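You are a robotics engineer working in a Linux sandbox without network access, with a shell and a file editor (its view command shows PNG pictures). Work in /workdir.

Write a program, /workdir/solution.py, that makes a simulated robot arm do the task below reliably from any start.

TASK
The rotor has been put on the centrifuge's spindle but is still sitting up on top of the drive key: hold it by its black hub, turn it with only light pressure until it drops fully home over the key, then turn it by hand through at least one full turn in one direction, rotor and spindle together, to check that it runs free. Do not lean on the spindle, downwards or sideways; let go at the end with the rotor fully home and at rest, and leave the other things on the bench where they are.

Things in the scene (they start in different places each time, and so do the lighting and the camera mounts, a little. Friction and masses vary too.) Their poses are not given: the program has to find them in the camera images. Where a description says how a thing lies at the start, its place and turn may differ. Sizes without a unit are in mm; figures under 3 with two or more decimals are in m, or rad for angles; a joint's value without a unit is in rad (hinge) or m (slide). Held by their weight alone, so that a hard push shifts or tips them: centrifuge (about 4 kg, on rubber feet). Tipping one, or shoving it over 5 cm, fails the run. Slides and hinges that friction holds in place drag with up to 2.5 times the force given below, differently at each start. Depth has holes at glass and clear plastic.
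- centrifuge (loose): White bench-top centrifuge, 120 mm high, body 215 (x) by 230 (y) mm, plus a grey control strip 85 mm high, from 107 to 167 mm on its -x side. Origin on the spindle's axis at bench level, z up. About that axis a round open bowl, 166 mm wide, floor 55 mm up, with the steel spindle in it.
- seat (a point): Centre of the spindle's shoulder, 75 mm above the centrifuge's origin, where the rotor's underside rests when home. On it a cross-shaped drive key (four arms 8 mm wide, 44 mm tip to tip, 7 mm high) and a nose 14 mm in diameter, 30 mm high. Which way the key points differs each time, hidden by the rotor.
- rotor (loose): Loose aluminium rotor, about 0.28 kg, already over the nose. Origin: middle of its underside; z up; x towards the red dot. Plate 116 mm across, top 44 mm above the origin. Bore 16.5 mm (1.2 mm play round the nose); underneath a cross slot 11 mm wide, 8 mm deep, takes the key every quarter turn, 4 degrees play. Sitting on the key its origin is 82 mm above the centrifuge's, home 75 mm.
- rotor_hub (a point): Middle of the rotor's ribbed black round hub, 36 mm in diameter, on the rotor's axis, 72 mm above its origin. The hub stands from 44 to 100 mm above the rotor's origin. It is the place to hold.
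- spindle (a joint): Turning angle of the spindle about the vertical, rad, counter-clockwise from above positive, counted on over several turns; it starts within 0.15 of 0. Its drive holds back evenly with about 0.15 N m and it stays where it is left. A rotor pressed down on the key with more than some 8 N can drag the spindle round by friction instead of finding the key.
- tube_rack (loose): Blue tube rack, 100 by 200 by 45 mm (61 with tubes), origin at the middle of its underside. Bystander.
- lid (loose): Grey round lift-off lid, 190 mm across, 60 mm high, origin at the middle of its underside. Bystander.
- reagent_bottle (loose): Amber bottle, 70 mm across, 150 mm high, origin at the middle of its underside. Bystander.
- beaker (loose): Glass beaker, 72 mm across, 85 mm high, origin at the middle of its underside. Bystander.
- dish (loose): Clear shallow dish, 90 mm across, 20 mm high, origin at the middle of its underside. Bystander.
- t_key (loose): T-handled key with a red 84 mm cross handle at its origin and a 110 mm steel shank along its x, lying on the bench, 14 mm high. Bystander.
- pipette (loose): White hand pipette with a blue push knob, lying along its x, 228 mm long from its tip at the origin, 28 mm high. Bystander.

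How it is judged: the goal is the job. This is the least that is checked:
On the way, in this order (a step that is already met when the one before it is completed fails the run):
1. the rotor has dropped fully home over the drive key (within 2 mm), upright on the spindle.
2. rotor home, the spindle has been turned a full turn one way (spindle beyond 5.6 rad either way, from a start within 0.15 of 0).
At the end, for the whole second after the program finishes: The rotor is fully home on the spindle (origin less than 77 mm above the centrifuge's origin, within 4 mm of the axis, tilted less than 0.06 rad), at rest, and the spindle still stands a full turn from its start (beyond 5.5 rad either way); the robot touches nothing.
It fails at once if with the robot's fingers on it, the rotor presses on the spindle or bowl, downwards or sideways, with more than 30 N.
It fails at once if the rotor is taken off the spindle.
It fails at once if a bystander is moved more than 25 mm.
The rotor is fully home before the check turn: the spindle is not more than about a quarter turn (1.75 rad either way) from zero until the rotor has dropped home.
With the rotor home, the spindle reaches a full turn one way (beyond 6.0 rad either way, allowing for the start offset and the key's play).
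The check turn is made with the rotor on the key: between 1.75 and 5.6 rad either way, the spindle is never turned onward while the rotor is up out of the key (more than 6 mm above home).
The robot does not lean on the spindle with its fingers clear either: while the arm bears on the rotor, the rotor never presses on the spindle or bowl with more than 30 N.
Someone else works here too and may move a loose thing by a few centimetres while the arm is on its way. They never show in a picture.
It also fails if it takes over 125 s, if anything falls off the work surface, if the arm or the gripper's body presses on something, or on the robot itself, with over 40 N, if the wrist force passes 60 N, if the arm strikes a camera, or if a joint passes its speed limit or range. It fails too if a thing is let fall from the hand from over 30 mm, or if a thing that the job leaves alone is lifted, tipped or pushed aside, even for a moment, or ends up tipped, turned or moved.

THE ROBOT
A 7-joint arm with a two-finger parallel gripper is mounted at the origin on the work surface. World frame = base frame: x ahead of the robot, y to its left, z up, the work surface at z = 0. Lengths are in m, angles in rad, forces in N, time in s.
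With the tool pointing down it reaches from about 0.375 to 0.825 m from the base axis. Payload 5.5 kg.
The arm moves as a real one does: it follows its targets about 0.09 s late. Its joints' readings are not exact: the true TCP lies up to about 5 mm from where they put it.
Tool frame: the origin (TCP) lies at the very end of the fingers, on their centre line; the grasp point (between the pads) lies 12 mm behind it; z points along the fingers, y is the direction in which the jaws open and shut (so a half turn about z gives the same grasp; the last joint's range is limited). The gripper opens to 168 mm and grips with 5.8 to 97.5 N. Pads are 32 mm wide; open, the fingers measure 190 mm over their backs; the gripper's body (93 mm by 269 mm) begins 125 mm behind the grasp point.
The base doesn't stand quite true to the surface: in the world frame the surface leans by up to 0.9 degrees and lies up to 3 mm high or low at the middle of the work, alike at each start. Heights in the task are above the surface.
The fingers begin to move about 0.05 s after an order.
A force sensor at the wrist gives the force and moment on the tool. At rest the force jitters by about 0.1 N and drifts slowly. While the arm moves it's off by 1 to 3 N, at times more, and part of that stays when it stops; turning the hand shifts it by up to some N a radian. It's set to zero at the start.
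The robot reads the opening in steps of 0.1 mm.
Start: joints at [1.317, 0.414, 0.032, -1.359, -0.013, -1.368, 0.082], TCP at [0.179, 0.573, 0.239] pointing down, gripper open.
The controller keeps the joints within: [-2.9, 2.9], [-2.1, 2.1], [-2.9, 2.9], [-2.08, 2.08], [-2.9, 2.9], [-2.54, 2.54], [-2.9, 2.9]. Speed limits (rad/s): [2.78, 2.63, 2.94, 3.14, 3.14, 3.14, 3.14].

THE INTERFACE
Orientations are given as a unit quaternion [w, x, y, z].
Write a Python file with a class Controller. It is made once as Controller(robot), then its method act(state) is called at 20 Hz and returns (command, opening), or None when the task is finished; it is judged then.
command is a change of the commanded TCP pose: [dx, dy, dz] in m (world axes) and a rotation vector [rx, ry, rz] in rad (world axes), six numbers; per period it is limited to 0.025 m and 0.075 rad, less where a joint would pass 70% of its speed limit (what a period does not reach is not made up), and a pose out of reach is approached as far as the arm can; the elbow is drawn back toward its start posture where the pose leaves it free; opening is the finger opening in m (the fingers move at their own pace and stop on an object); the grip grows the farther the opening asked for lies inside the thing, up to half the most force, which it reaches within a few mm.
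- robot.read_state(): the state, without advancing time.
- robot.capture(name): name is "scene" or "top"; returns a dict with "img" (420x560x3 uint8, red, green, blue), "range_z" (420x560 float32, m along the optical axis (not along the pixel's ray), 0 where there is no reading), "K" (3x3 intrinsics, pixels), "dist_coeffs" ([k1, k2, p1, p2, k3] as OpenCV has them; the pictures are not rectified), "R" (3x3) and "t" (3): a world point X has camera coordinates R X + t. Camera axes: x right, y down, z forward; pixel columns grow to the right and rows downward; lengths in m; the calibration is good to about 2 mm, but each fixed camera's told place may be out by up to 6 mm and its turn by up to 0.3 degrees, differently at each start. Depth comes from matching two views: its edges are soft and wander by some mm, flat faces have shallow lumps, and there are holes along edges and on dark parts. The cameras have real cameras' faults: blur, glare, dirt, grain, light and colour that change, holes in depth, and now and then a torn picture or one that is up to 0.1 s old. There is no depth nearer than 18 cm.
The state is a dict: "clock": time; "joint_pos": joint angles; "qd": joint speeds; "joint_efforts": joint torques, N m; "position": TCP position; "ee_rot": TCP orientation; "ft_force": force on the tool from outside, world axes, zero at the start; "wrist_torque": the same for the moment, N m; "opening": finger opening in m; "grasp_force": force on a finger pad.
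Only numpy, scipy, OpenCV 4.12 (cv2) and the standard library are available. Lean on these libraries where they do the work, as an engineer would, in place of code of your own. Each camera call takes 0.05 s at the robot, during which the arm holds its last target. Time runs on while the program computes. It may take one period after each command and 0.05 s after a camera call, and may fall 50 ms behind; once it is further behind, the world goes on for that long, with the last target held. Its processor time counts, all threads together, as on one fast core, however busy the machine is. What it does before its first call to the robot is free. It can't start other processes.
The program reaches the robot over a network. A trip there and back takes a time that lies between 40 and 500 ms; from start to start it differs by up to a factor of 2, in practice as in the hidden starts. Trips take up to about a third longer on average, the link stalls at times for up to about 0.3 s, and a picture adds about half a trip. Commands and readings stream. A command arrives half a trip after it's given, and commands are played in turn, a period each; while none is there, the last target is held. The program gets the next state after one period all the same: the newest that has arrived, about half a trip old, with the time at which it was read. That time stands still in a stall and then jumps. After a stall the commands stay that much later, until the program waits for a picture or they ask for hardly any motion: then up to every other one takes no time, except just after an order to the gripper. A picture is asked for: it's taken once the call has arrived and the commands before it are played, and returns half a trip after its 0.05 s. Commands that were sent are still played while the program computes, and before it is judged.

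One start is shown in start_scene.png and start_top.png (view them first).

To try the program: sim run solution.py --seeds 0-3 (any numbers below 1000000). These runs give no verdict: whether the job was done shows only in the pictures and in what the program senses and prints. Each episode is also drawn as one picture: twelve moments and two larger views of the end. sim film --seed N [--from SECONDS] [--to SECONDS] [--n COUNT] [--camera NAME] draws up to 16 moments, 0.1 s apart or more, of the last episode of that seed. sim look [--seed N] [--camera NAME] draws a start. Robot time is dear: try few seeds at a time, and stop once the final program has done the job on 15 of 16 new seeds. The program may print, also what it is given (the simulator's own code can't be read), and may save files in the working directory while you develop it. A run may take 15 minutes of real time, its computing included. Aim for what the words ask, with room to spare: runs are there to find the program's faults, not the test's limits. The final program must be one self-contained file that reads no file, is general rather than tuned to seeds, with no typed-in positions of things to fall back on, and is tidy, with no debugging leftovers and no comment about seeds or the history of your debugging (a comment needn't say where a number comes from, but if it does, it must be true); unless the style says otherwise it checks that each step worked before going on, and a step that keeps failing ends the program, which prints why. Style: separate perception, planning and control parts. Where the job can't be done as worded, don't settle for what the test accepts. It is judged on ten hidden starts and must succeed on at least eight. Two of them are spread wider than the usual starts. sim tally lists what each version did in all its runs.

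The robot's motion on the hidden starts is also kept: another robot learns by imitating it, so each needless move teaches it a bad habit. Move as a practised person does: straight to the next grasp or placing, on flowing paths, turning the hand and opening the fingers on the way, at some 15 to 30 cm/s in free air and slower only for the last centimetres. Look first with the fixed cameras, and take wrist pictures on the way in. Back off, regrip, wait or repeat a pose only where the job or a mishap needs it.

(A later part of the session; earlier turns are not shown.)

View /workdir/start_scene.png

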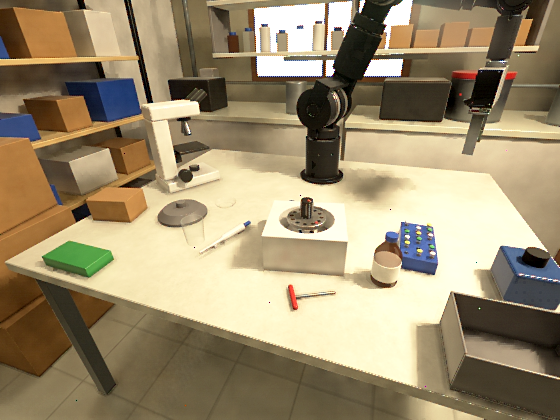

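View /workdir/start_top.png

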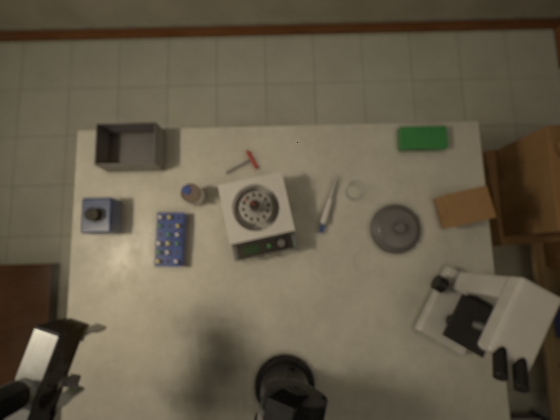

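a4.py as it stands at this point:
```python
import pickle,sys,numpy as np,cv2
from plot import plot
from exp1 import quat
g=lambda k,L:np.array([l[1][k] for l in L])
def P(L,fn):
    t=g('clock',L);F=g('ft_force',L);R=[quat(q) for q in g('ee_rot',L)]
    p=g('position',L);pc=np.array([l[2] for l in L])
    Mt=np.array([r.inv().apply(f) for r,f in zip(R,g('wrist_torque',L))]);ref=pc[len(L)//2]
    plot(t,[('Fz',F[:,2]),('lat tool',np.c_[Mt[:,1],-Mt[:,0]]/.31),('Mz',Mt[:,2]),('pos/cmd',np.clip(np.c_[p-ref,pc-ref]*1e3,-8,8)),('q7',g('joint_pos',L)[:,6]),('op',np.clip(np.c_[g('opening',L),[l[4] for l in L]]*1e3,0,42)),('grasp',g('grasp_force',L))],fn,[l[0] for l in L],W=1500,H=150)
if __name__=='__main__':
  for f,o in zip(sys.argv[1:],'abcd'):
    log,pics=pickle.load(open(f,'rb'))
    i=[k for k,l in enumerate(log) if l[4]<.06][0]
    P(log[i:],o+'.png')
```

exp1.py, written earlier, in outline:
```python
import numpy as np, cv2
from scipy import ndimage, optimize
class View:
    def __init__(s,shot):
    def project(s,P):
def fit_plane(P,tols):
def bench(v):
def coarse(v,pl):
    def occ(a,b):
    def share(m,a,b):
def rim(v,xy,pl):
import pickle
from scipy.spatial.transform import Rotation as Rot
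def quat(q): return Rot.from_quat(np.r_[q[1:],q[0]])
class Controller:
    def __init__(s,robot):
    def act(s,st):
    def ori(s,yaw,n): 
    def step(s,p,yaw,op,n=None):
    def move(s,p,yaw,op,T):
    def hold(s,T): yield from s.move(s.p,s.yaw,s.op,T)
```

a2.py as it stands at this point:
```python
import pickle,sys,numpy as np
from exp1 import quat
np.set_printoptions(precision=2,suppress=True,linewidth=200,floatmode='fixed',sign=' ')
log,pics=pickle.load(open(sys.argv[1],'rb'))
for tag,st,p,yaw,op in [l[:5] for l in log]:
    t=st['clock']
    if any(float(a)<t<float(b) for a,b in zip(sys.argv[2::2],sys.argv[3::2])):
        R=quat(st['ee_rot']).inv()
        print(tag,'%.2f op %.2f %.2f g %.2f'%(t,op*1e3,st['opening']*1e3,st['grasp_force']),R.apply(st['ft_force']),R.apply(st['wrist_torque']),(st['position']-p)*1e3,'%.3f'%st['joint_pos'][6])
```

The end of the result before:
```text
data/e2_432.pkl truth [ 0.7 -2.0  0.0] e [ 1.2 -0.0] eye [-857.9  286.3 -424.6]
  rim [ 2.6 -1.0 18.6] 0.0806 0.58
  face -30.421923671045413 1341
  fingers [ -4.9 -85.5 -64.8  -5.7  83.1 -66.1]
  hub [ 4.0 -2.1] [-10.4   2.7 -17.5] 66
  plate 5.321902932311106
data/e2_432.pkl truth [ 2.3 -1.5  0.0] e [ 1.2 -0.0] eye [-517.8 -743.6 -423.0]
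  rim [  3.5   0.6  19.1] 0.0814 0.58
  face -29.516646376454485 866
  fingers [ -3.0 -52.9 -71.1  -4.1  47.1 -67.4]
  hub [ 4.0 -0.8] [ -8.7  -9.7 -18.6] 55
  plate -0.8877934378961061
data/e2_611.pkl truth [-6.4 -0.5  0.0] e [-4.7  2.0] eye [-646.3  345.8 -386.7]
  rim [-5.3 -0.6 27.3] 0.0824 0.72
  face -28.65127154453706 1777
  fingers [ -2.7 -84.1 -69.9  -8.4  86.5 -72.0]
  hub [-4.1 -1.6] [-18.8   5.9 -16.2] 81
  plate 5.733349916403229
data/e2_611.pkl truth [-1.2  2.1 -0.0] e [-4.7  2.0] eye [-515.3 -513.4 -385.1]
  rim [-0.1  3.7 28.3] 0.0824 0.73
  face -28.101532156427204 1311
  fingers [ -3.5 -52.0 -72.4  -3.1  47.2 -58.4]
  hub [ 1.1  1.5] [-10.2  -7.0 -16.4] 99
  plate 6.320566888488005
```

```bash
cd /workdir; cat > solution.py <<'E'
"""Seat a centrifuge rotor on its drive key and turn it through one full turn.

The arm is stiff and the link is slow, so force is limited by the grip rather than by feedback.
To find the key the fingers barely hold the hub and slide down it as they turn: the pressure on
the key is the rotor's weight plus the pads' slight friction, and the rotor is free to fall home.
The check turn is made with just enough grip, in strokes that fit the range of the last joint.
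All turning is clockwise seen from above.
"""
from collections import deque

import cv2
import numpy as np
from scipy import ndimage, optimize
from scipy.spatial.transform import Rotation

DT = 0.05
UP = np.array([0.0, 0.0, 1.0])

# Centrifuge and rotor, m. The deck is the centrifuge's top face.
DECK_HEIGHT = 0.120
BOWL_RADIUS = 0.083
HUB_RADIUS = 0.018
PLATE_HOME, PLATE_UP = -0.001, 0.006    # the plate's top above the deck

# Hand.
BODY_FACE = 0.030           # tool axis to the broad faces of the gripper's body, m
SENSOR_ARM = 0.31           # wrist sensor to the pads, m
GRIP_STIFFNESS = 23e3       # pad force per opening asked for inside the hub, N/m
WRIST_RANGE = 2.65          # part of the last joint's range that is used, rad
OPEN_WIDE, OPEN_CLEAR, OPEN_NEAR = 0.150, 0.056, 0.044

# Finding the key.
GRASP_HEIGHT = 0.036        # fingertips above the deck, m
LIGHT_GRIP = 1.5            # N
SEARCH_RATE = 0.55          # rad/s
SEARCH_ANGLE = 2.2          # a quarter turn and an allowance for slip, rad
SEARCH_SINK = 0.0035        # m/s

# Check turn.
TURN_RATE = 1.2             # rad/s
TURN_GOAL = 2 * np.pi + 0.35
STROKE_LOSS = 0.45          # hand's turn spent on tightening and easing the grip, rad
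FIRM_GRIP = (9.0, 24.0)     # least and most, N
FRICTION_USED = 0.5         # tangential over normal pad force that the grip is set for
KEY_TORQUE = 0.09           # more than this means that the rotor drives the spindle, N m

FORCE_LIMIT = 18.0          # N
TRIES = 4


class Failure(Exception):
    """The job cannot go on."""


class Mishap(Exception):
    """A step went wrong and can be tried again from a new grasp."""


def attitude(state):
    return Rotation.from_quat(np.roll(state["ee_rot"], -1))


# ---------------------------------------------------------------------------- perception

class View:
    """One picture with its depth as points in the world frame."""

    def __init__(self, shot):
        self.K, self.dist, self.R, self.t = (
            np.asarray(shot[key], float) for key in ("K", "dist_coeffs", "R", "t"))
        self.grey = cv2.cvtColor(shot["img"], cv2.COLOR_RGB2GRAY).astype(np.float32)
        self.eye = -self.R.T @ self.t
        rows, cols = np.nonzero(shot["range_z"] > 0)
        depth = shot["range_z"][rows, cols][:, None]
        pixels = np.c_[cols, rows].astype(np.float32)[:, None]
        rays = cv2.undistortPoints(pixels, self.K, self.dist)[:, 0]
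        self.points = (np.c_[rays * depth, depth] - self.t) @ self.R

    def brightness(self, points):
        uv = cv2.projectPoints(points.reshape(-1, 3), cv2.Rodrigues(self.R)[0], self.t,
                               self.K, self.dist)[0][:, 0]
        values = ndimage.map_coordinates(self.grey, uv.T[::-1], order=1)
        return values.reshape(points.shape[:-1])


def fit_bench(points):
    """The bench as (a, b, c) in z = a x + b y + c."""
    x, y, z = points[::5].T
    near = (x > 0.15) & (x < 0.9) & (abs(y) < 0.5) & (abs(z) < 0.03)
    design, z = np.c_[x, y, np.ones_like(x)][near], z[near]
    plane = np.array([0.0, 0.0, np.median(z)])
    for tolerance in (0.015, 0.008, 0.005, 0.005):
        inliers = abs(design @ plane - z) < tolerance
        plane = np.linalg.lstsq(design[inliers], z[inliers], rcond=None)[0]
    return plane


def bench_level(bench, xy):
    return xy @ bench[:2] + bench[2]


def ring_height(points, bench, centre, inner, outer):
    """Height above the bench of a ring-shaped face near deck level, or None if it is hidden."""
    radius = np.hypot(*(points[:, :2] - centre).T)
    ring = points[(radius > inner) & (radius < outer)]
    height = ring[:, 2] - bench_level(bench, ring[:, :2])
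    height = height[abs(height - DECK_HEIGHT) < 0.015]
    return np.median(height) if len(height) > 20 else None


def find_hub(points, bench):
    """Rough place of a post of the hub's height with a plate and a deck round it, or None."""
    cell = 0.005
    edges = np.arange(0.15, 1.0, cell), np.arange(-0.7, 0.7, cell)
    height = points[:, 2] - bench_level(bench, points[:, :2])
    radius = np.hypot(*np.mgrid[-22:23, -22:23]) * cell

    def occupied(low, high):
        layer = points[(height > low) & (height < high)]
        return (np.histogram2d(layer[:, 0], layer[:, 1], edges)[0] > 0).astype(np.float32)

    def share(grid, inner, outer):
        ring = ((radius >= inner) & (radius < outer)).astype(np.float32)
        return cv2.filter2D(grid, -1, ring / ring.sum(), borderType=cv2.BORDER_CONSTANT)

    post, flat = occupied(0.145, 0.195), occupied(0.108, 0.137)
    score = share(post, 0.0, 0.021) * share(flat, 0.025, 0.055) * share(flat, 0.087, 0.107)
    i, j = np.unravel_index(score.argmax(), score.shape)
    return np.array([edges[0][i], edges[1][j]]) + cell / 2 if score.max() > 0.04 else None


def find_axis(view, bench, points):
    """The spindle's axis at deck level, from a circle fitted to the bowl's rim, or None."""
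    centre = find_hub(points, bench)
    if centre is None:
        return None
    angles = np.linspace(0, 2 * np.pi, 90, endpoint=False)
    spokes = np.c_[np.cos(angles), np.sin(angles)]
    for span in (0.016, 0.008, 0.006):
        deck = ring_height(points, bench, centre, 0.088, 0.104)
        if deck is None:
            return None
        radii = BOWL_RADIUS + np.arange(-span, span, 0.0005)
        xy = centre + spokes[:, None] * radii[:, None]
        profiles = view.brightness(np.dstack([xy, bench_level(bench, xy) + deck]))
        peak = ndimage.gaussian_filter1d(profiles, 3, axis=1, order=1, mode="nearest").argmax(1)
        rim = xy[np.arange(len(spokes)), peak][(peak > 0) & (peak < len(radii) - 1)]
        if len(rim) < 20:
            return None
        fit = optimize.least_squares(lambda c: np.hypot(*(rim - c[:2]).T) - c[2],
                                     np.r_[centre, BOWL_RADIUS], loss="cauchy", f_scale=0.001)
        centre = fit.x[:2]
    if np.sum(abs(fit.fun) < 0.0015) < len(spokes) / 3 or abs(fit.x[2] - BOWL_RADIUS) > 0.007:
        return None
    return np.r_[centre, bench_level(bench, centre) + deck]


def hand_offset(local, side, opening):
    """How far from its reported place the hand appears, in the tool frame, or None.

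    `local` are points in the tool frame, `side` is the sign of the camera's x in that frame.
    """
    x, y, z = local.T
    face = x[(abs(side * x - BODY_FACE) < 0.018) & (abs(y) < 0.11) & (abs(z + 0.215) < 0.03)]
    shanks = (abs(x) < 0.025) & (abs(z + 0.07) < 0.05)
    fingers = [y[shanks & (abs(sign * y - opening / 2 - 0.008) < 0.02)] for sign in (-1, 1)]
    if len(face) < 100 or min(map(len, fingers)) < 10:
        return None
    return np.array([np.median(face) - side * BODY_FACE, np.mean([*map(np.median, fingers)]), 0])


class Vision:
    """Answers the controller's questions, taking a new picture when one is unusable."""

    def __init__(self, robot):
        self.robot = robot
        self.bench = {}
        self.scene_axis = None

    def look(self, camera, measure):
        for _ in range(TRIES):
            result = measure(View(self.robot.capture(camera)))
            if result is not None:
                return result
        return None

    def survey(self):
        """The spindle's axis at deck level and the bench's normal, from both cameras."""
        def measure(view):
            self.bench[camera] = fit_bench(view.points)
            return find_axis(view, self.bench[camera], view.points)

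        found = []
        for camera in ("top", "scene"):
            axis = self.look(camera, measure)
            if axis is not None:
                found.append(axis)
        if not found:
            raise Failure("neither camera shows the centrifuge")
        slope = np.mean(list(self.bench.values()), axis=0)[:2]
        return np.mean(found, axis=0), np.r_[-slope, 1.0]

    def axis_from_hand(self):
        """Level step from the open hand to the axis. Both are measured in the same picture,
        so the errors of the camera's place and of the joints' readings cancel."""
        def measure(view):
            state = self.robot.read_state()
            tool, tcp, opening = attitude(state), state["position"], state["opening"]
            local = tool.inv().apply(view.points - tcp)
            x, y, z = local.T
            on_fingers = (abs(x) < 0.04) & (abs(y) > opening / 2 - 0.008) & (z < 0.01)
            nearby = np.hypot(x, y) < 0.2
            axis = find_axis(view, self.bench["scene"], view.points[nearby & ~on_fingers])
            offset = hand_offset(local, np.sign(tool.inv().apply(view.eye - tcp)[0]), opening)
            if axis is None or offset is None:
                return None
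            self.scene_axis = axis[:2]
            return (axis - tcp - tool.apply(offset)) * [1, 1, 0]

        step = self.look("scene", measure)
        if step is None:
            raise Failure("the rotor and the hand cannot be made out in the scene camera")
        return step

    def rotor_is_home(self):
        def measure(view):
            plate, deck = (ring_height(view.points, self.bench["scene"], self.scene_axis, *ring)
                           for ring in ((0.026, 0.052), (0.088, 0.104)))
            return None if plate is None or deck is None else plate - deck

        height = self.look("scene", measure)
        if height is None:
            raise Failure("the rotor's plate cannot be seen")
        return height < (PLATE_HOME + PLATE_UP) / 2


# ------------------------------------------------------------------------------ planning

def progress(cruise_time, ramp_time):
    """Share of a move done after each period, with smooth ramps up to and down from cruise."""
    cruise = np.ones(max(int(np.ceil(cruise_time / DT)), 1))
    ramp = np.hanning(int(round(ramp_time / DT)) + 2)[1:-1]
    done = np.cumsum(np.convolve(cruise, ramp))
    return done / done[-1]


def blend(share, begin, end):
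    """Smooth step from 0 to 1 as `share` goes from `begin` to `end`."""
    u = np.clip((share - begin) / (end - begin), 0.0, 1.0)
    return u * u * (3 - 2 * u)


def wound_yaw(point):
    """Yaw of the hand over `point` that leaves the last joint its whole clockwise range."""
    return np.arctan2(point[1], point[0]) + WRIST_RANGE


def approach_path(start, goal):
    """Points, a period apart, on a swing about the base that curves down on to the goal."""
    u = np.linspace(0, 1, 200)
    radius, azimuth = (np.interp(u, [0, 1], ends) for ends in (
        [np.hypot(*p[:2]) for p in (start, goal)],
        [np.arctan2(p[1], p[0]) for p in (start, goal)]))
    level = np.interp(u, [0, 1], [start[2], max(start[2], goal[2] + 0.075)])
    swing = np.c_[radius * np.cos(azimuth), radius * np.sin(azimuth), level]
    corner = swing[-1]
    swing = swing[np.linalg.norm(swing - corner, axis=1) > 0.09]
    w = u[1:, None]
    curve = (1 - w) ** 2 * swing[-1] + 2 * w * (1 - w) * corner + w ** 2 * goal
    path = np.vstack([swing, curve])
    length = np.r_[0, np.cumsum(np.linalg.norm(np.diff(path, axis=0), axis=1))]
    shares = progress(max(length[-1] / 0.28, 1.8), 0.9)
    return shares, np.array([np.interp(shares * length[-1], length, c) for c in path.T]).T


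def orbit_centre(states):
    """The fixed axis about which the TCP went round while it followed the hub."""
    turns = [attitude(state).as_matrix()[:2, :2] for state in states]
    design = np.vstack([np.c_[np.eye(2), turn] for turn in turns])
    places = np.concatenate([state["position"][:2] for state in states])
    return np.linalg.lstsq(design, places, rcond=None)[0][:2]


# ------------------------------------------------------------------------------- control

class Hand:
    """Keeps the commanded pose, and reads the loads on the hub from the sensors."""

    def __init__(self, state):
        self.state = state
        self.normal = UP
        self.opening = state["opening"]
        self.force_zero, self.moment_zero = np.zeros(3), np.zeros(3)
        self.recent = deque([state], maxlen=5)
        self.anchor(state)

    def anchor(self, state, near_yaw=0.0):
        """Take the pose of the resting arm as the commanded one."""
        self.position, self.rotation = np.array(state["position"]), attitude(state)
        x_axis = self.rotation.apply([1, 0, 0])
        yaw = np.arctan2(x_axis[1], x_axis[0])
        self.yaw = near_yaw + (yaw - near_yaw + np.pi) % (2 * np.pi) - np.pi
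        self.joint_at_zero_yaw = state["joint_pos"][6] + self.yaw

    def update(self, state):
        self.state = state
        if state["clock"] > self.recent[-1]["clock"]:
            self.recent.append(state)

    def command(self, position, yaw, opening):
        rotation = (Rotation.from_rotvec(np.cross(UP, self.normal))
                    * Rotation.from_euler("xz", [np.pi, yaw]))
        change = np.r_[position - self.position, (rotation * self.rotation.inv()).as_rotvec()]
        self.position, self.rotation, self.yaw, self.opening = position, rotation, yaw, opening
        return change, opening

    def mean(self, key):
        return np.mean([state[key] for state in self.recent], axis=0)

    def tare(self):
        self.force_zero, self.moment_zero = self.mean("ft_force"), self.mean("wrist_torque")

    def room(self):
        """How far the hand can still be turned clockwise."""
        return WRIST_RANGE - (self.joint_at_zero_yaw - self.yaw)

    def side_force(self):
        """Level force on the pads, from the wrist moment, which is steadier than the force."""
        return np.cross(UP, self.state["wrist_torque"] - self.moment_zero) / SENSOR_ARM

    def pressure(self):
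        return self.state["ft_force"][2] - self.force_zero[2]

    def drag(self):
        """Torque against the turn."""
        return (self.mean("wrist_torque") - self.moment_zero)[2]

    def friction_used(self):
        return self.drag() / (2 * HUB_RADIUS * max(self.mean("grasp_force"), 0.5))

    def give_way(self):
        """This period's step away from the loads on the hub."""
        side, pressure = self.side_force(), self.pressure()
        load = max(np.linalg.norm(side), pressure)
        if load > FORCE_LIMIT:
            raise Mishap(f"the hub pushed back with {load:.0f} N")
        velocity = np.clip(0.001 * side, -0.005, 0.005)
        velocity[2] = np.clip(0.0002 * (pressure - 4.0), 0.0, 0.002)
        return velocity * DT


def opening_for(grip):
    return 2 * HUB_RADIUS - grip / GRIP_STIFFNESS


class Controller:
    """Runs the job as a generator that yields one command a period."""

    def __init__(self, robot):
        self.robot = robot
        self.vision = Vision(robot)
        self.hand = Hand(robot.read_state())
        self.grasp_point = None
        self.turned = 0.0
        self.steps = self.job()

    def act(self, state):
        self.hand.update(state)
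        return next(self.steps, None)

    def job(self):
        try:
            axis, self.hand.normal = self.vision.survey()
            self.grasp_point = axis + GRASP_HEIGHT * UP
            yield from self.approach()
            yield from self.work_with_retries()
            yield from self.withdraw()
            if not self.vision.rotor_is_home():
                raise Failure("the rotor is not home after the check turn")
            print(f"Done: rotor home, spindle turned {self.turned:.2f} rad.")
        except Failure as reason:
            print(f"Stopped: {reason}.")
            if self.hand.opening < OPEN_CLEAR:
                yield from self.withdraw()

    def work_with_retries(self):
        for attempt in range(TRIES):
            try:
                if attempt:
                    yield from self.start_over()
                yield from self.grasp()
                yield from self.seat()
                yield from self.check_turn()
                return
            except Mishap as reason:
                print(f"Mishap: {reason}.")
        raise Failure(f"{TRIES} grasps in a row ended in a mishap")

    def move(self, position, yaw, opening, shares):
        hand = self.hand
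        p0, yaw0, opening0 = hand.position, hand.yaw, hand.opening
        for share in shares:
            yield hand.command(p0 + share * (position - p0), yaw0 + share * (yaw - yaw0),
                               opening0 + share * (opening - opening0))

    def approach(self):
        """Come down round the hub with the fingers wide, in case it has been moved meanwhile."""
        hand = self.hand
        yaw0, opening0, normal = hand.yaw, hand.opening, hand.normal
        yaw = wound_yaw(self.grasp_point)
        for share, point in zip(*approach_path(hand.position, self.grasp_point)):
            hand.normal = UP + share * (normal - UP)
            yield hand.command(point, yaw0 + share * (yaw - yaw0),
                               opening0 + share * (OPEN_WIDE - opening0))

    def start_over(self):
        """Let go and return to the pose from which the hub is measured and grasped."""
        hand = self.hand
        for _ in range(4):
            yield hand.command(hand.position, hand.yaw, OPEN_CLEAR)
        yaw = wound_yaw(self.grasp_point)
        shares = progress(max(abs(yaw - hand.yaw) / 1.4, 1.2), 0.5)
        yield from self.move(self.grasp_point, yaw, OPEN_WIDE, shares)

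    def grasp(self):
        """Centre the hand on the hub and close until the pads just hold it."""
        hand = self.hand
        step = self.vision.axis_from_hand()
        hand.anchor(self.robot.read_state(), hand.yaw)
        self.grasp_point = np.r_[(hand.position + step)[:2], self.grasp_point[2]]
        start, wide, yaw = hand.position, hand.opening, hand.yaw
        for share in np.linspace(0, 1, 25)[1:]:
            point = start + blend(share, 0.0, 0.6) * (self.grasp_point - start)
            yield hand.command(point, yaw, wide + share * (OPEN_NEAR - wide))
        hand.tare()
        for _ in range(60):
            opening = max(hand.opening - 0.016 * DT, opening_for(LIGHT_GRIP))
            yield hand.command(hand.position + hand.give_way(), yaw, opening)
            if hand.state["opening"] < 2 * HUB_RADIUS + 0.0005 and hand.state["grasp_force"] > 0.5:
                return
        raise Mishap("the fingers did not close on the hub")

    def seat(self):
        """Turn lightly until the key stops the rotor, and see that it has dropped home."""
        hand = self.hand
        last_yaw = hand.yaw - SEARCH_ANGLE
        while hand.yaw > last_yaw:
            yield from self.feel_for_key(last_yaw)
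            if self.vision.rotor_is_home():
                return
        raise Mishap("the rotor did not drop over the key")

    def feel_for_key(self, last_yaw):
        hand = self.hand
        rate, slipping, searching = 0.0, 0, True
        first_yaw = hand.yaw
        while searching or rate > 0:
            caught = hand.drag() > 0.035 and hand.friction_used() > 0.65
            slipping = slipping + 1 if caught and first_yaw - hand.yaw > 0.4 else 0
            searching = searching and slipping < 3 and hand.yaw > last_yaw
            rate = np.clip(rate + (2.5 if searching else -2.5) * DT, 0.0, SEARCH_RATE)
            sink = SEARCH_SINK * rate / SEARCH_RATE * DT * UP
            excess = np.clip(hand.state["grasp_force"] - LIGHT_GRIP, -1.0, 1.0)
            opening = min(hand.opening + excess / GRIP_STIFFNESS * DT, opening_for(0.5))
            yield hand.command(hand.position + hand.give_way() - sink, hand.yaw - rate * DT, opening)

    def check_turn(self):
        """Turn rotor and spindle in strokes until the measured turn is complete."""
        hand = self.hand
        for _ in range(TRIES):
            axis = yield from self.stroke(min(self.turn_needed(), hand.room()))
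            if self.turned >= TURN_GOAL - 0.15:
                return
            yield from self.wind_back(axis, min(self.turn_needed(), 2 * WRIST_RANGE) - hand.room())
        raise Failure(f"the spindle turned only {self.turned:.2f} rad in {TRIES} strokes")

    def turn_needed(self):
        return max(TURN_GOAL - self.turned, 0.6) + STROKE_LOSS

    def stroke(self, angle):
        """One clockwise stroke; returns the axis as felt. The arm shifts a little as it starts
        and stops, so the grip is firm only in between."""
        hand = self.hand
        first_yaw, grip, driving = hand.yaw, FIRM_GRIP[0], []
        done = angle * progress(angle / TURN_RATE, 0.5)
        for turn in done:
            wanted = hand.drag() / (2 * HUB_RADIUS * FRICTION_USED)
            grip = np.clip(wanted, grip, FIRM_GRIP[1])
            firmness = blend(turn, 0.03, 0.2) * blend(angle - turn, 0.01, 0.1)
            yield hand.command(hand.position + hand.give_way(), first_yaw - turn,
                               opening_for(LIGHT_GRIP + firmness * (grip - LIGHT_GRIP)))
            self.count_turn(driving)
            if turn > 2.0 and not driving:
                raise Mishap("the rotor does not drive the spindle")
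        for _ in range(40):
            yield hand.command(hand.position, hand.yaw, OPEN_CLEAR)
            self.count_turn(driving)
            if hand.state["opening"] > 2 * HUB_RADIUS + 0.001:
                break
        else:
            raise Failure("the fingers do not open")
        return orbit_centre(driving) if len(driving) > 30 else hand.position[:2]

    def count_turn(self, driving):
        """Add the hand's latest turn if the spindle's drag was felt and the pads were holding."""
        hand = self.hand
        before, now = hand.recent[-2], hand.recent[-1]
        if driving and driving[-1] is now:
            return
        drag = now["wrist_torque"][2] - hand.moment_zero[2]
        if KEY_TORQUE < drag < 0.75 * 2 * HUB_RADIUS * now["grasp_force"]:
            self.turned -= (attitude(now) * attitude(before).inv()).as_rotvec()[2]
            driving.append(now)

    def wind_back(self, axis, angle):
        """Turn the open hand back round the hub and close on it again."""
        hand = self.hand
        start, yaw = hand.position, hand.yaw
        goal = np.r_[axis, start[2]]
        shares = progress(angle / 1.4, 0.5)
        light = opening_for(LIGHT_GRIP)
        for left, share in zip(np.arange(len(shares))[::-1] * DT, shares):
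            yield hand.command(start + share * (goal - start), yaw + share * angle,
                               min(OPEN_CLEAR, light + 0.025 * left))

    def withdraw(self):
        hand = self.hand
        while hand.opening < OPEN_CLEAR:
            yield hand.command(hand.position, hand.yaw, hand.opening + 0.004)
        yield from self.move(hand.position + 0.09 * UP, hand.yaw, 0.08, progress(0.45, 0.5))
E
cat > mkdev.sh <<'E'
cat solution.py > dev.py; cat >> dev.py <<'F'

import pickle
_C=Controller
class _R:
    def __init__(s,r): s.r=r; s.pics=[]
    def read_state(s): return s.r.read_state()
    def capture(s,n):
        c=s.r.capture(n); s.pics.append((n,c,s.r.read_state())); return c
class Controller(_C):
    def __init__(s,r): s.rr=_R(r); s.log=[]; super().__init__(s.rr)
    def act(s,st):
        out=super().act(st)
        g=s.steps
        while g.gi_yieldfrom is not None: g=g.gi_yieldfrom
        s.log.append((g.__name__,st,s.hand.position.copy(),s.hand.yaw,s.hand.opening,s.turned))
        if out is None:
            s.rr.capture('scene')
            k='%d_%d'%tuple(s.grasp_point[:2]*1e3); print(k)
            pickle.dump((s.log,s.rr.pics),open('/workdir/data/r_%s.pkl'%k,'wb'))
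        return out
F
E
sh mkdev.sh; sim run dev.py --seeds 1-2
```

```text
seed 1: ran (34.58 s, 0.17 s of it while the program computed)
  peaks (forces smoothed over 0.04 s; joint_speed as a share of its limit): {'wrist_N': 12.23, 'joint_speed': 0.42}
  printed:
    Done: rotor home, spindle turned 6.51 rad.
    616_113
seed 2: ran (35.91 s, 0.17 s of it while the program computed)
  peaks (forces smoothed over 0.04 s; joint_speed as a share of its limit): {'wrist_N': 25.2, 'joint_speed': 0.43}
  printed:
    Mishap: the hub pushed back with 18 N.
    Done: rotor home, spindle turned 6.49 rad.
    426_12
seed 1 drawn, picture: /workdir/pics/film_11_1.png
seed 2 drawn, picture: /workdir/pics/film_11_2.png
2 run
```

```bash
cd /workdir; sed -i 's/(.q7.,g(.joint_pos.,L)\[:,6\])/("q7,turned",np.c_[g("joint_pos",L)[:,6],[l[5] for l in L]])/; s/\*1e3,0,42)/*1e3,34,39)/' a4.py; python3 a4.py data/r_616_113.pkl data/r_426_12.pkl
```

View /workdir/a.png

View /workdir/b.png

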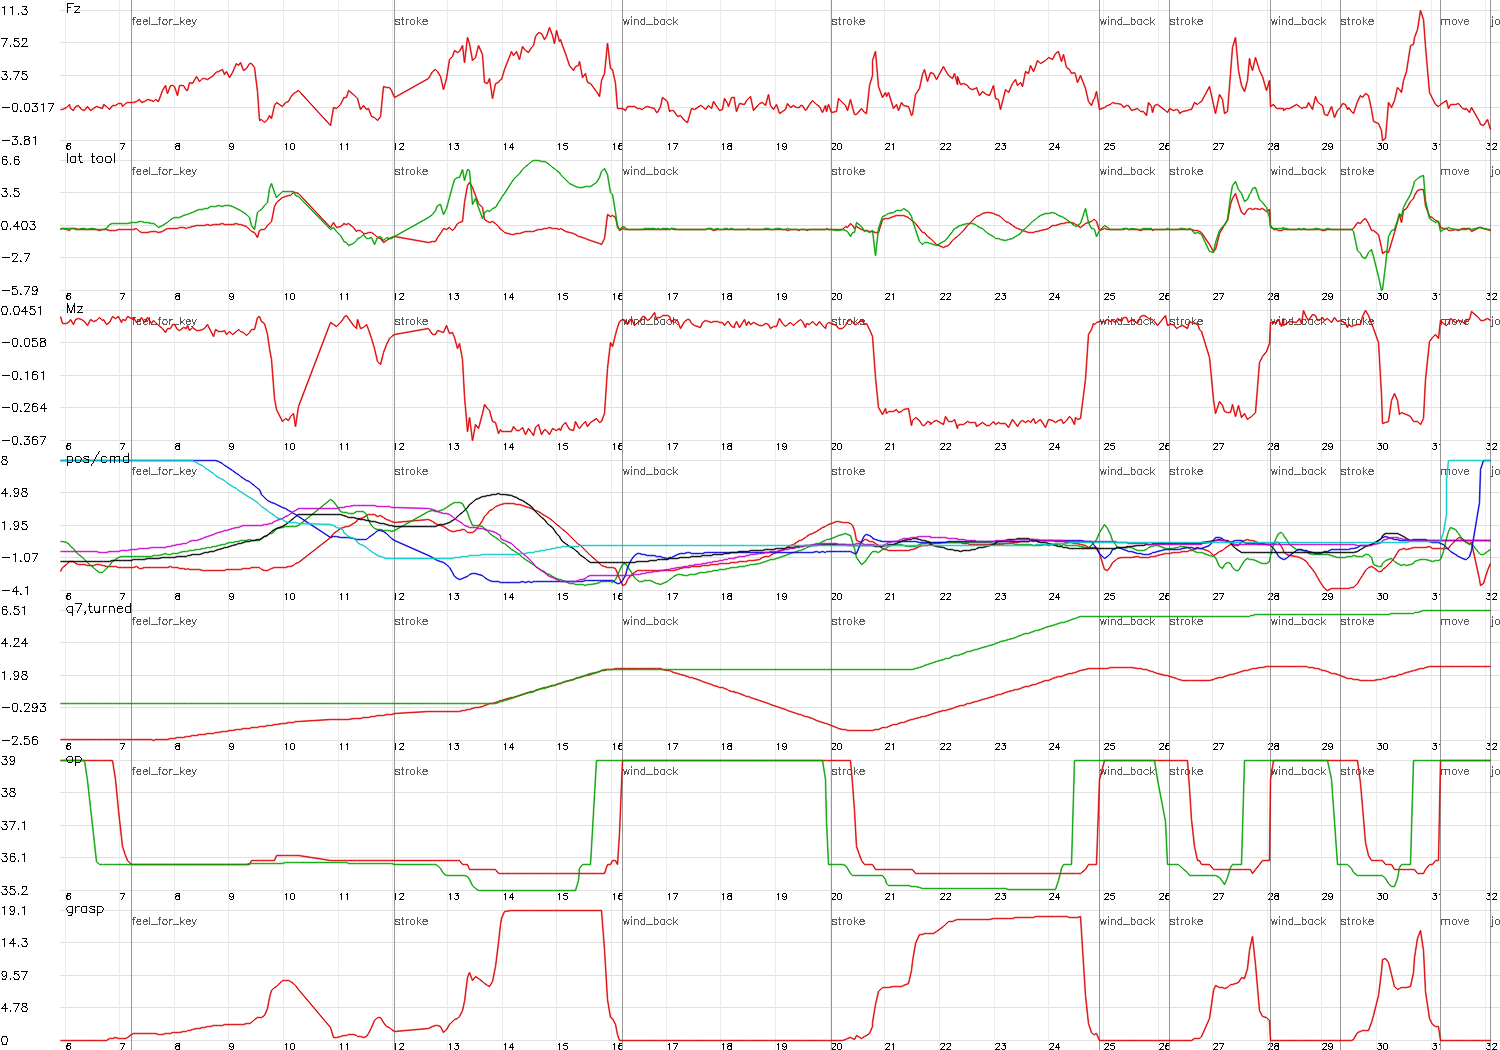

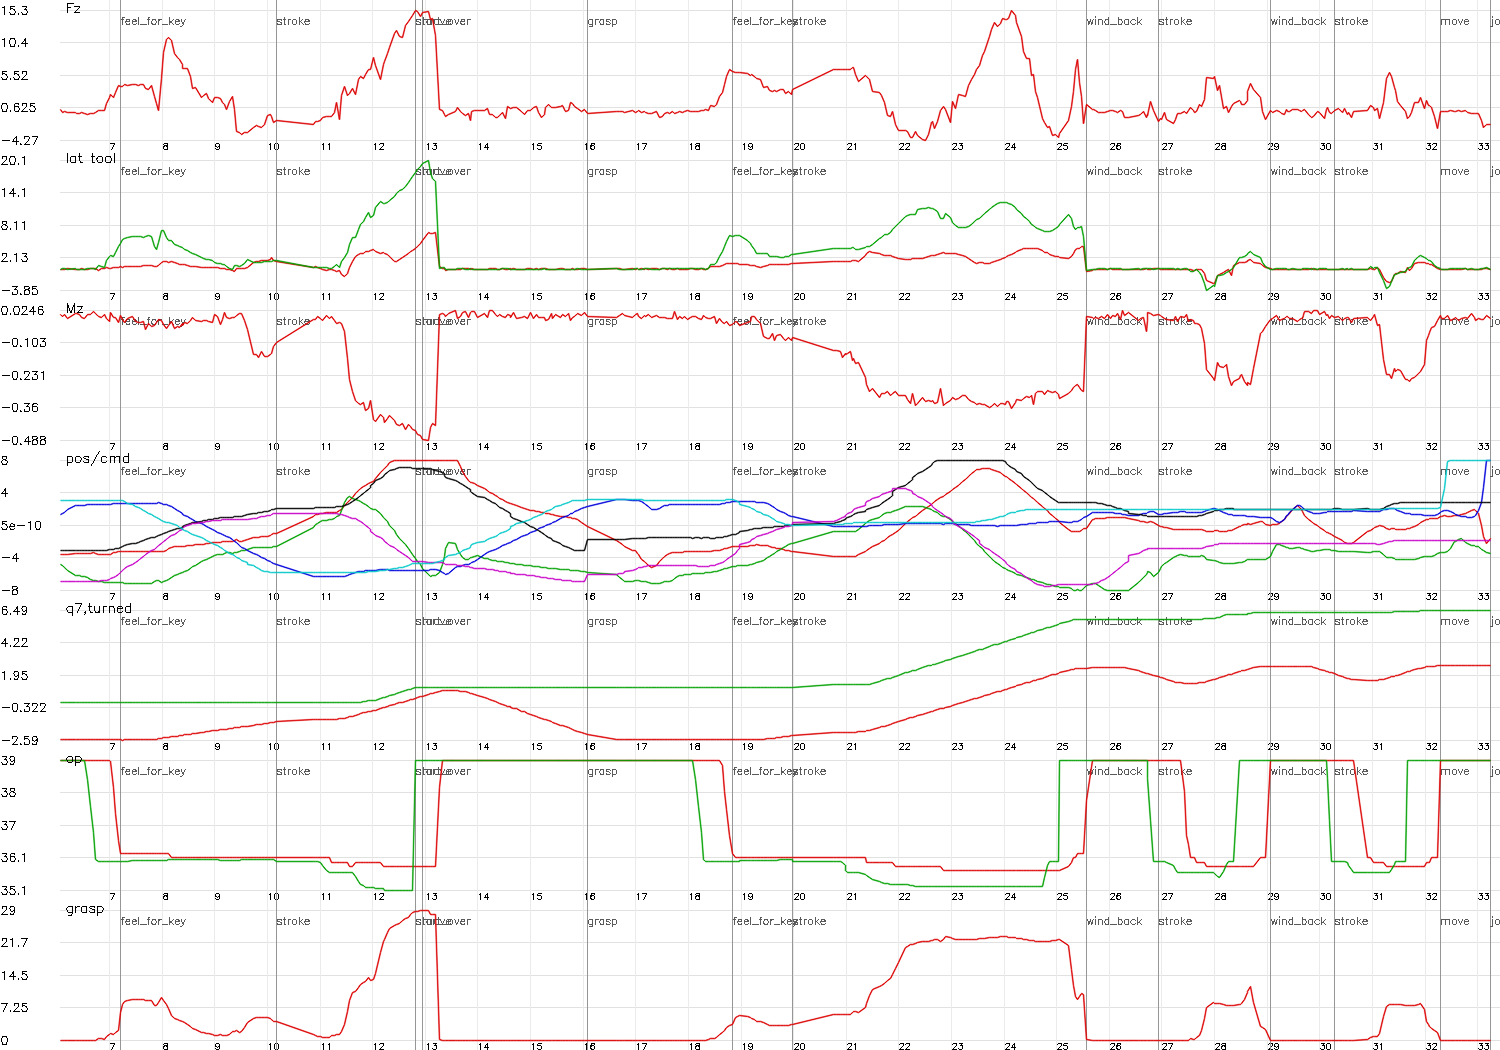

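```bash
cd /workdir; cat > a6.py <<'E'
import pickle,sys,numpy as np,cv2
from solution import *
np.set_printoptions(precision=1,suppress=True,linewidth=200,floatmode='fixed',sign=' ')
ims=[]
for f in sys.argv[1:]:
    log,pics=pickle.load(open(f,'rb'))
    segs=[[]]
    for l in log:
        if l[1]['grasp_force']>10: segs[-1].append(l[1])
        elif segs[-1]: segs.append([])
    segs=[s for s in segs if len(s)>30]
    cs=[orbit_centre(s) for s in segs]; c0=cs[-1]
    print(f,[((c-c0)*1e3,len(s)) for c,s in zip(cs,segs)])
    first=[]
    for n,c,st in pics:
        v=View(c)
        if st['position'][2]>.22 and st['position'][1]>.5:
            pl=fit_bench(v.points);a=find_axis(v,pl,v.points);first.append(a); print('  ',n,(a[:2]-c0)*1e3,'z %.1f'%(a[2]*1e3),'plate %.1f'%(1e3*(ring_height(v.points,pl,a[:2],.026,.052)-ring_height(v.points,pl,a[:2],.088,.104))));continue
        R=attitude(st);tool=lambda P:R.inv().apply(P-st['position'])*1e3
        if st['opening']>.1:
            P=tool(v.points);w=st['opening']*500
            m=(np.hypot(P[:,0],P[:,1])<200)&~((abs(P[:,0])<40)&(abs(P[:,1])>w-8)&(P[:,2]<10))
            a=find_axis(v,pl,v.points[m]);o=hand_offset(P/1e3,np.sign(tool(v.eye)[0]),st['opening'])
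            if a is None or o is None: print('none',a,o);continue
            tr=tool(np.r_[c0,a[2]])
            H=P[(np.hypot(*(P[:,:2]-tool(a)[:2]).T)<30)&(P[:,2]-tool(a)[2]<-20)&(P[:,2]-tool(a)[2]>-50)]
            ff=optimize.least_squares(lambda c:np.hypot(*(H[:,:2]-c).T)-18,tool(a)[:2],loss='cauchy',f_scale=2)
            print('   truth',tr,'rim-tr',(tool(a)-tr)[:2],'hub-tr',ff.x-tr[:2],'rim0-tr',(tool(first[-1])-tr)[:2],'offset',o[:2]*1e3,'ERR',(tool(a)-tr-o*1e3)[:2],'eye',tool(v.eye))
            u0,v0=cv2.projectPoints(a[None],cv2.Rodrigues(v.R)[0],v.t,v.K,v.dist)[0].ravel().astype(int)
            ims.append(cv2.resize(c['img'][v0-70:v0+30,u0-50:u0+50,::-1],None,fx=5,fy=5,interpolation=cv2.INTER_CUBIC))
        else: print('   t %.1f plate %.1f'%(st['clock'],1e3*(ring_height(v.points,pl,a[:2],.026,.052)-ring_height(v.points,pl,a[:2],.088,.104))),end='')
    print()
while len(ims)%3: ims.append(ims[0]*0)
cv2.imwrite('c.png',np.vstack([np.hstack(ims[i:i+3]) for i in range(0,len(ims),3)]))
E
python3 a6.py data/r_*.pkl; sed -i 's/from exp1 import quat/from exp1 import quat/' a2.py; python3 a2.py data/r_616_113.pkl 9.2 14.2
```

View /workdir/c.png

```text
data/r_426_12.pkl [(array([ 0.4, -1.2]), 33), (array([ 0.0,  0.0]), 76)]
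   top [ 2.8  0.4] z 117.9 plate 7.3
   scene [-6.4  1.1] z 114.6 plate 3.5
   truth [-1.2 -0.3 38.7] rim-tr [ 6.0 -2.0] hub-tr [ 8.8 -1.6] rim0-tr [ 6.2 -1.9] offset [ 4.1  3.5] ERR [ 1.9 -5.5] eye [-711.7  642.3 -397.0]
   t 10.8 plate -0.7   truth [-0.8  4.3 37.0] rim-tr [ 5.8  0.4] hub-tr [ 6.2 -4.2] rim0-tr [ 6.2 -1.9] offset [ 4.4  3.6] ERR [ 1.4 -3.2] eye [-703.7  656.1 -396.6]
   t 20.7 plate -2.1   t 33.9 plate -2.7   t 34.4 plate -2.3
data/r_616_113.pkl [(array([-0.0,  0.0]), 41), (array([ 0.0,  0.0]), 64)]
   top [-10.6   5.5] z 121.8 plate 6.6
   scene [-2.3 -0.6] z 114.7 plate 5.1
   truth [-5.8 -1.1 40.9] rim-tr [ 1.7 -0.6] hub-tr [ 2.3 -0.8] rim0-tr [ 2.0 -1.3] offset [ 0.7  0.7] ERR [ 1.0 -1.3] eye [-645.7  346.2 -371.6]
   t 10.8 plate 2.6   t 12.6 plate -0.4   t 32.7 plate -0.1   t 33.1 plate -0.7
feel_for_key 9.22 op 35.93 35.91 g 2.32 [ 0.68  2.45 -5.22] [-0.55  0.13 -0.02] [-2.42 -1.34  1.44] -1.820
feel_for_key 9.27 op 35.93 35.91 g 2.34 [ 1.02  1.99 -4.23] [-0.49  0.11 -0.03] [-2.47 -1.34  1.44] -1.794
feel_for_key 9.32 op 35.94 35.91 g 2.36 [ 0.62  1.92 -4.46] [-0.43  0.08 -0.04] [-2.50 -1.36  1.43] -1.768
feel_for_key 9.37 op 35.94 35.91 g 2.41 [-0.27  0.97 -5.03] [-0.34  0.01 -0.03] [-2.52 -1.37  1.42] -1.742
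feel_for_key 9.42 op 35.94 36.04 g 2.62 [ 0.48  0.35 -5.07] [-0.12 -0.06 -0.02] [-2.51 -1.39  1.41] -1.716
feel_for_key 9.47 op 35.94 36.04 g 3.00 [ 0.28 -0.09 -4.58] [ 0.00 -0.09 -0.02] [-2.49 -1.41  1.40] -1.689
feel_for_key 9.52 op 35.95 36.04 g 3.24 [-0.49  1.59 -1.79] [-0.49 -0.24  0.02] [-2.55 -1.39  1.36] -1.663
feel_for_key 9.55 op 35.95 36.04 g 3.30 [ 0.48  2.74  1.57] [-0.56 -0.03  0.02] [-2.68 -1.38  1.36] -1.646
feel_for_key 9.60 op 35.95 36.04 g 3.30 [ 0.98  1.85  1.47] [-0.59  0.00  0.01] [-2.93 -1.20  1.14] -1.619
feel_for_key 9.65 op 35.95 36.04 g 3.66 [-0.30  2.44  1.79] [-0.71  0.00  0.00] [-3.12 -1.09  0.98] -1.593
feel_for_key 9.70 op 35.95 36.04 g 4.57 [ 0.36  2.87  1.41] [-0.78  0.10 -0.03] [-3.23 -1.01  0.93] -1.567
feel_for_key 9.75 op 35.96 36.04 g 6.31 [ 0.99  3.49  1.00] [-1.21  0.18 -0.08] [-3.34 -0.93  0.93] -1.541
feel_for_key 9.78 op 35.96 36.04 g 7.25 [ 0.26  3.84  1.29] [-1.36  0.22 -0.11] [-3.46 -0.93  1.06] -1.523
feel_for_key 9.82 op 35.96 36.04 g 7.75 [ 2.27  4.00 -0.23] [-1.10  0.66 -0.24] [-3.54 -0.92  1.16] -1.502
feel_for_key 9.88 op 35.96 36.18 g 7.84 [ 2.34  3.01 -0.60] [-0.94  0.78 -0.27] [-3.67 -0.80  1.22] -1.476
feel_for_key 9.98 op 35.96 36.18 g 8.69 [ 3.30  3.44 -0.10] [-1.11  0.94 -0.31] [-3.87 -0.79  1.13] -1.419
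feel_for_key 10.03 op 35.97 36.18 g 8.74 [ 2.81  3.65 -0.55] [-1.11  0.98 -0.30] [-4.01 -0.92  1.15] -1.393
feel_for_key 10.08 op 35.97 36.18 g 8.68 [ 3.07  4.34 -0.66] [-1.11  0.99 -0.30] [-4.14 -1.09  1.11] -1.366
feel_for_key 10.13 op 35.97 36.18 g 8.57 [ 2.99  3.93 -1.13] [-1.11  1.00 -0.29] [-4.25 -1.24  1.01] -1.340
feel_for_key 10.18 op 35.97 36.18 g 8.37 [ 3.96  3.63 -1.60] [-1.12  1.09 -0.28] [-4.36 -1.37  0.90] -1.318
feel_for_key 10.22 op 35.98 36.18 g 8.00 [ 3.26  3.31 -1.76] [-1.00  1.09 -0.32] [-4.41 -1.49  0.75] -1.291
feel_for_key 10.27 op 35.98 36.18 g 7.42 [ 2.86  3.64 -1.92] [-0.98  1.05 -0.26] [-4.47 -1.59  0.65] -1.269
feel_for_key 10.87 op 35.98 36.04 g 1.90 [ 0.56 -0.20  2.12] [-0.01  0.05  0.00] [-2.11  0.87 -1.20] -1.101
feel_for_key 10.92 op 35.98 36.04 g 0.38 [ 1.36  0.41  0.01] [-0.06  0.19 -0.00] [-1.77  0.60 -1.08] -1.101
feel_for_key 10.97 op 35.97 36.04 g 0.37 [ 0.48 -0.23  0.16] [ 0.06  0.04 -0.01] [-1.55  0.21 -0.91] -1.101
feel_for_key 11.04 op 35.97 36.04 g 0.49 [ 0.34 -0.61 -0.29] [ 0.18  0.07  0.01] [-1.32 -0.32 -0.75] -1.101
feel_for_key 11.09 op 35.97 36.04 g 0.64 [ 0.76 -1.13 -1.04] [ 0.35  0.15  0.02] [-1.17 -0.46 -0.57] -1.101
feel_for_key 11.10 op 35.97 36.04 g 0.65 [ 0.93 -1.15 -1.11] [ 0.37  0.16  0.02] [-1.11 -0.51 -0.41] -1.101
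feel_for_key 11.14 op 35.97 36.04 g 0.71 [ 1.04 -1.17 -1.10] [ 0.39  0.15  0.03] [-0.99 -0.58 -0.25] -1.101
feel_for_key 11.19 op 35.96 36.04 g 0.82 [ 1.09 -1.65 -1.92] [ 0.48  0.17  0.02] [-0.84 -0.64 -0.08] -1.100
feel_for_key 11.28 op 35.96 36.04 g 0.77 [ 0.63 -1.44 -1.47] [ 0.43  0.05 -0.01] [-0.50 -0.73 -0.04] -1.090
feel_for_key 11.32 op 35.96 36.04 g 0.59 [ 0.70 -1.42 -1.17] [ 0.33 -0.07 -0.01] [-0.26 -0.57  0.06] -1.077
feel_for_key 11.36 op 35.96 36.04 g 0.53 [ 0.41 -0.58 -0.96] [ 0.29 -0.05  0.01] [-0.09 -0.53  0.23] -1.065
feel_for_key 11.41 op 35.96 36.04 g 0.46 [ 0.27 -0.55  0.22] [ 0.25 -0.03 -0.01] [ 0.09 -0.51  0.39] -1.043
feel_for_key 11.46 op 35.95 36.04 g 0.32 [-0.40 -0.22 -0.17] [ 0.16 -0.13 -0.01] [ 0.24 -0.49  0.56] -1.018
feel_for_key 11.51 op 35.95 36.04 g 0.51 [-0.55 -0.32  0.30] [ 0.27 -0.11 -0.00] [ 0.46 -0.83  0.82] -0.993
feel_for_key 11.56 op 35.95 36.04 g 0.92 [-0.58 -1.05  0.10] [ 0.26 -0.11 -0.02] [ 0.58 -1.40  1.14] -0.966
feel_for_key 11.62 op 35.95 36.04 g 1.78 [-0.95 -1.59  1.08] [ 0.25 -0.11 -0.05] [ 0.65 -1.86  1.53] -0.936
feel_for_key 11.67 op 35.95 36.04 g 2.85 [-1.54 -1.63  1.16] [ 0.45 -0.14 -0.08] [ 0.65 -2.12  1.89] -0.909
feel_for_key 11.72 op 35.96 36.04 g 3.30 [-1.53 -0.71  1.57] [ 0.23 -0.25 -0.12] [ 0.58 -2.16  2.26] -0.878
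feel_for_key 11.78 op 35.96 36.04 g 3.25 [-0.66 -0.71  1.05] [ 0.23 -0.27 -0.13] [ 0.66 -2.18  2.45] -0.852
feel_for_key 11.83 op 35.96 36.04 g 2.54 [-1.36 -0.93 -2.42] [ 0.34 -0.40 -0.09] [ 0.57 -2.19  2.41] -0.821
feel_for_key 11.88 op 35.96 36.04 g 2.06 [-0.99 -1.66 -2.34] [ 0.24 -0.33 -0.06] [ 0.44 -2.23  2.28] -0.794
feel_for_key 11.93 op 35.96 36.04 g 1.85 [-0.79 -0.46 -2.33] [ 0.27 -0.26 -0.05] [ 0.43 -2.22  2.06] -0.769
feel_for_key 11.97 op 35.96 36.04 g 1.60 [-1.61  0.09 -1.90] [ 0.28 -0.24 -0.04] [ 0.37 -2.24  1.87] -0.751
stroke 12.03 op 35.93 36.04 g 1.27 [-0.42  0.26 -1.11] [ 0.22 -0.21 -0.03] [ 0.34 -2.21  1.64] -0.726
stroke 12.65 op 35.93 36.04 g 1.64 [-1.13  0.70 -3.34] [-0.36 -0.38 -0.01] [ 0.65 -0.29  0.26] -0.588
stroke 12.73 op 35.93 36.04 g 1.96 [-1.47  1.16 -4.18] [-0.43 -0.37 -0.03] [ 0.43 -0.17  0.07] -0.588
stroke 12.78 op 35.93 36.04 g 2.15 [-1.47  1.43 -4.34] [-0.56 -0.37 -0.03] [ 0.25 -0.11 -0.06] -0.588
stroke 12.82 op 35.90 36.04 g 2.11 [-0.86  1.89 -4.17] [-0.69 -0.25 -0.02] [ 0.09 -0.01 -0.19] -0.588
stroke 12.88 op 35.80 36.04 g 1.93 [-0.27  2.23 -3.60] [-0.74 -0.13 -0.02] [-0.02  0.17 -0.29] -0.588
stroke 12.93 op 35.67 36.04 g 1.11 [ 0.29  1.45 -2.11] [-0.43  0.02 -0.03] [-0.18  0.33 -0.39] -0.588
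stroke 12.97 op 35.61 36.04 g 1.49 [ 0.16  2.07 -3.34] [-0.61  0.00 -0.00] [-0.44  0.55 -0.55] -0.588
stroke 13.03 op 35.61 36.04 g 2.35 [ 0.10  2.93 -5.49] [-0.94  0.06 -0.03] [-0.80  0.91 -0.90] -0.586
stroke 13.08 op 35.61 36.04 g 2.79 [ 0.27  3.73 -5.89] [-1.27 -0.04 -0.03] [-0.97  1.24 -1.33] -0.583
stroke 13.12 op 35.61 36.04 g 3.03 [ 0.71  4.63 -6.54] [-1.46  0.03 -0.04] [-1.14  1.46 -1.71] -0.576
stroke 13.18 op 35.61 36.04 g 3.17 [ 1.18  4.51 -6.34] [-1.53  0.17 -0.08] [-1.27  1.66 -2.00] -0.563
stroke 13.22 op 35.61 36.04 g 3.47 [ 1.32  5.55 -6.42] [-1.54  0.20 -0.06] [-1.41  1.77 -2.03] -0.543
stroke 13.27 op 35.61 35.91 g 4.37 [ 2.05  5.70 -7.18] [-1.76  0.22 -0.11] [-1.61  1.94 -2.05] -0.524
stroke 13.32 op 35.61 35.91 g 5.63 [ 4.21  4.56 -5.21] [-1.43  0.80 -0.23] [-1.83  1.64 -1.97] -0.492
stroke 13.37 op 35.57 35.91 g 9.17 [ 4.77  4.65 -8.07] [-1.76  1.28 -0.34] [-2.30  1.27 -1.87] -0.450
stroke 13.40 op 35.47 35.78 g 9.92 [ 4.35  5.12 -7.34] [-1.73  1.37 -0.29] [-2.62  0.86 -1.77] -0.423
stroke 13.45 op 35.32 35.78 g 8.81 [ 3.18  2.82 -5.42] [-0.74  1.24 -0.37] [-2.82  0.16 -1.65] -0.390
stroke 13.52 op 35.22 35.78 g 9.36 [ 3.27  2.81 -5.76] [-0.90  1.00 -0.32] [-2.83  0.25 -1.69] -0.328
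stroke 13.57 op 35.17 35.78 g 9.12 [ 2.35  2.09 -7.12] [-0.65  0.76 -0.33] [-2.62  0.27 -1.77] -0.276
stroke 13.63 op 35.17 35.78 g 8.64 [ 2.55  1.43 -6.09] [-0.33  0.63 -0.28] [-2.18  0.19 -1.89] -0.203
stroke 13.68 op 35.17 35.78 g 8.27 [ 1.15  2.37 -2.86] [-0.48  0.28 -0.26] [-1.92  0.10 -2.09] -0.148
stroke 13.72 op 35.17 35.78 g 7.95 [ 0.67  2.07 -2.74] [-0.56  0.22 -0.27] [-1.69 -0.05 -2.27] -0.102
stroke 13.78 op 35.17 35.78 g 7.87 [ 1.09  2.37 -3.31] [-0.52  0.21 -0.27] [-1.40 -0.24 -2.41] -0.047
stroke 13.82 op 35.17 35.78 g 8.57 [ 1.77  2.21 -1.05] [-0.60  0.24 -0.31] [-1.36 -0.33 -2.48] 0.009
stroke 13.88 op 35.17 35.78 g 10.81 [ 1.23  2.36 -2.74] [-0.64  0.16 -0.31] [-1.19 -0.42 -2.51] 0.065
stroke 13.93 op 35.17 35.64 g 14.42 [ 0.04  2.11 -2.90] [-0.78  0.07 -0.34] [-1.09 -0.47 -2.52] 0.120
stroke 13.97 op 35.17 35.64 g 17.03 [-0.36  1.82 -3.24] [-0.87 -0.01 -0.33] [-1.01 -0.48 -2.53] 0.167
stroke 13.97 op 35.17 35.64 g 17.03 [-0.36  1.82 -3.24] [-0.87 -0.01 -0.33] [-1.00 -0.34 -2.53] 0.167
stroke 13.99 op 35.17 35.64 g 17.91 [ 0.42  2.93 -3.22] [-0.95 -0.00 -0.34] [-0.95 -0.27 -2.54] 0.195
stroke 14.04 op 35.17 35.64 g 18.89 [-0.11  3.94 -4.40] [-1.06 -0.10 -0.34] [-0.84 -0.28 -2.55] 0.251
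stroke 14.18 op 35.17 35.64 g 19.05 [ 0.20  3.93 -6.43] [-1.39 -0.14 -0.34] [-0.76 -0.56 -2.57] 0.400
```

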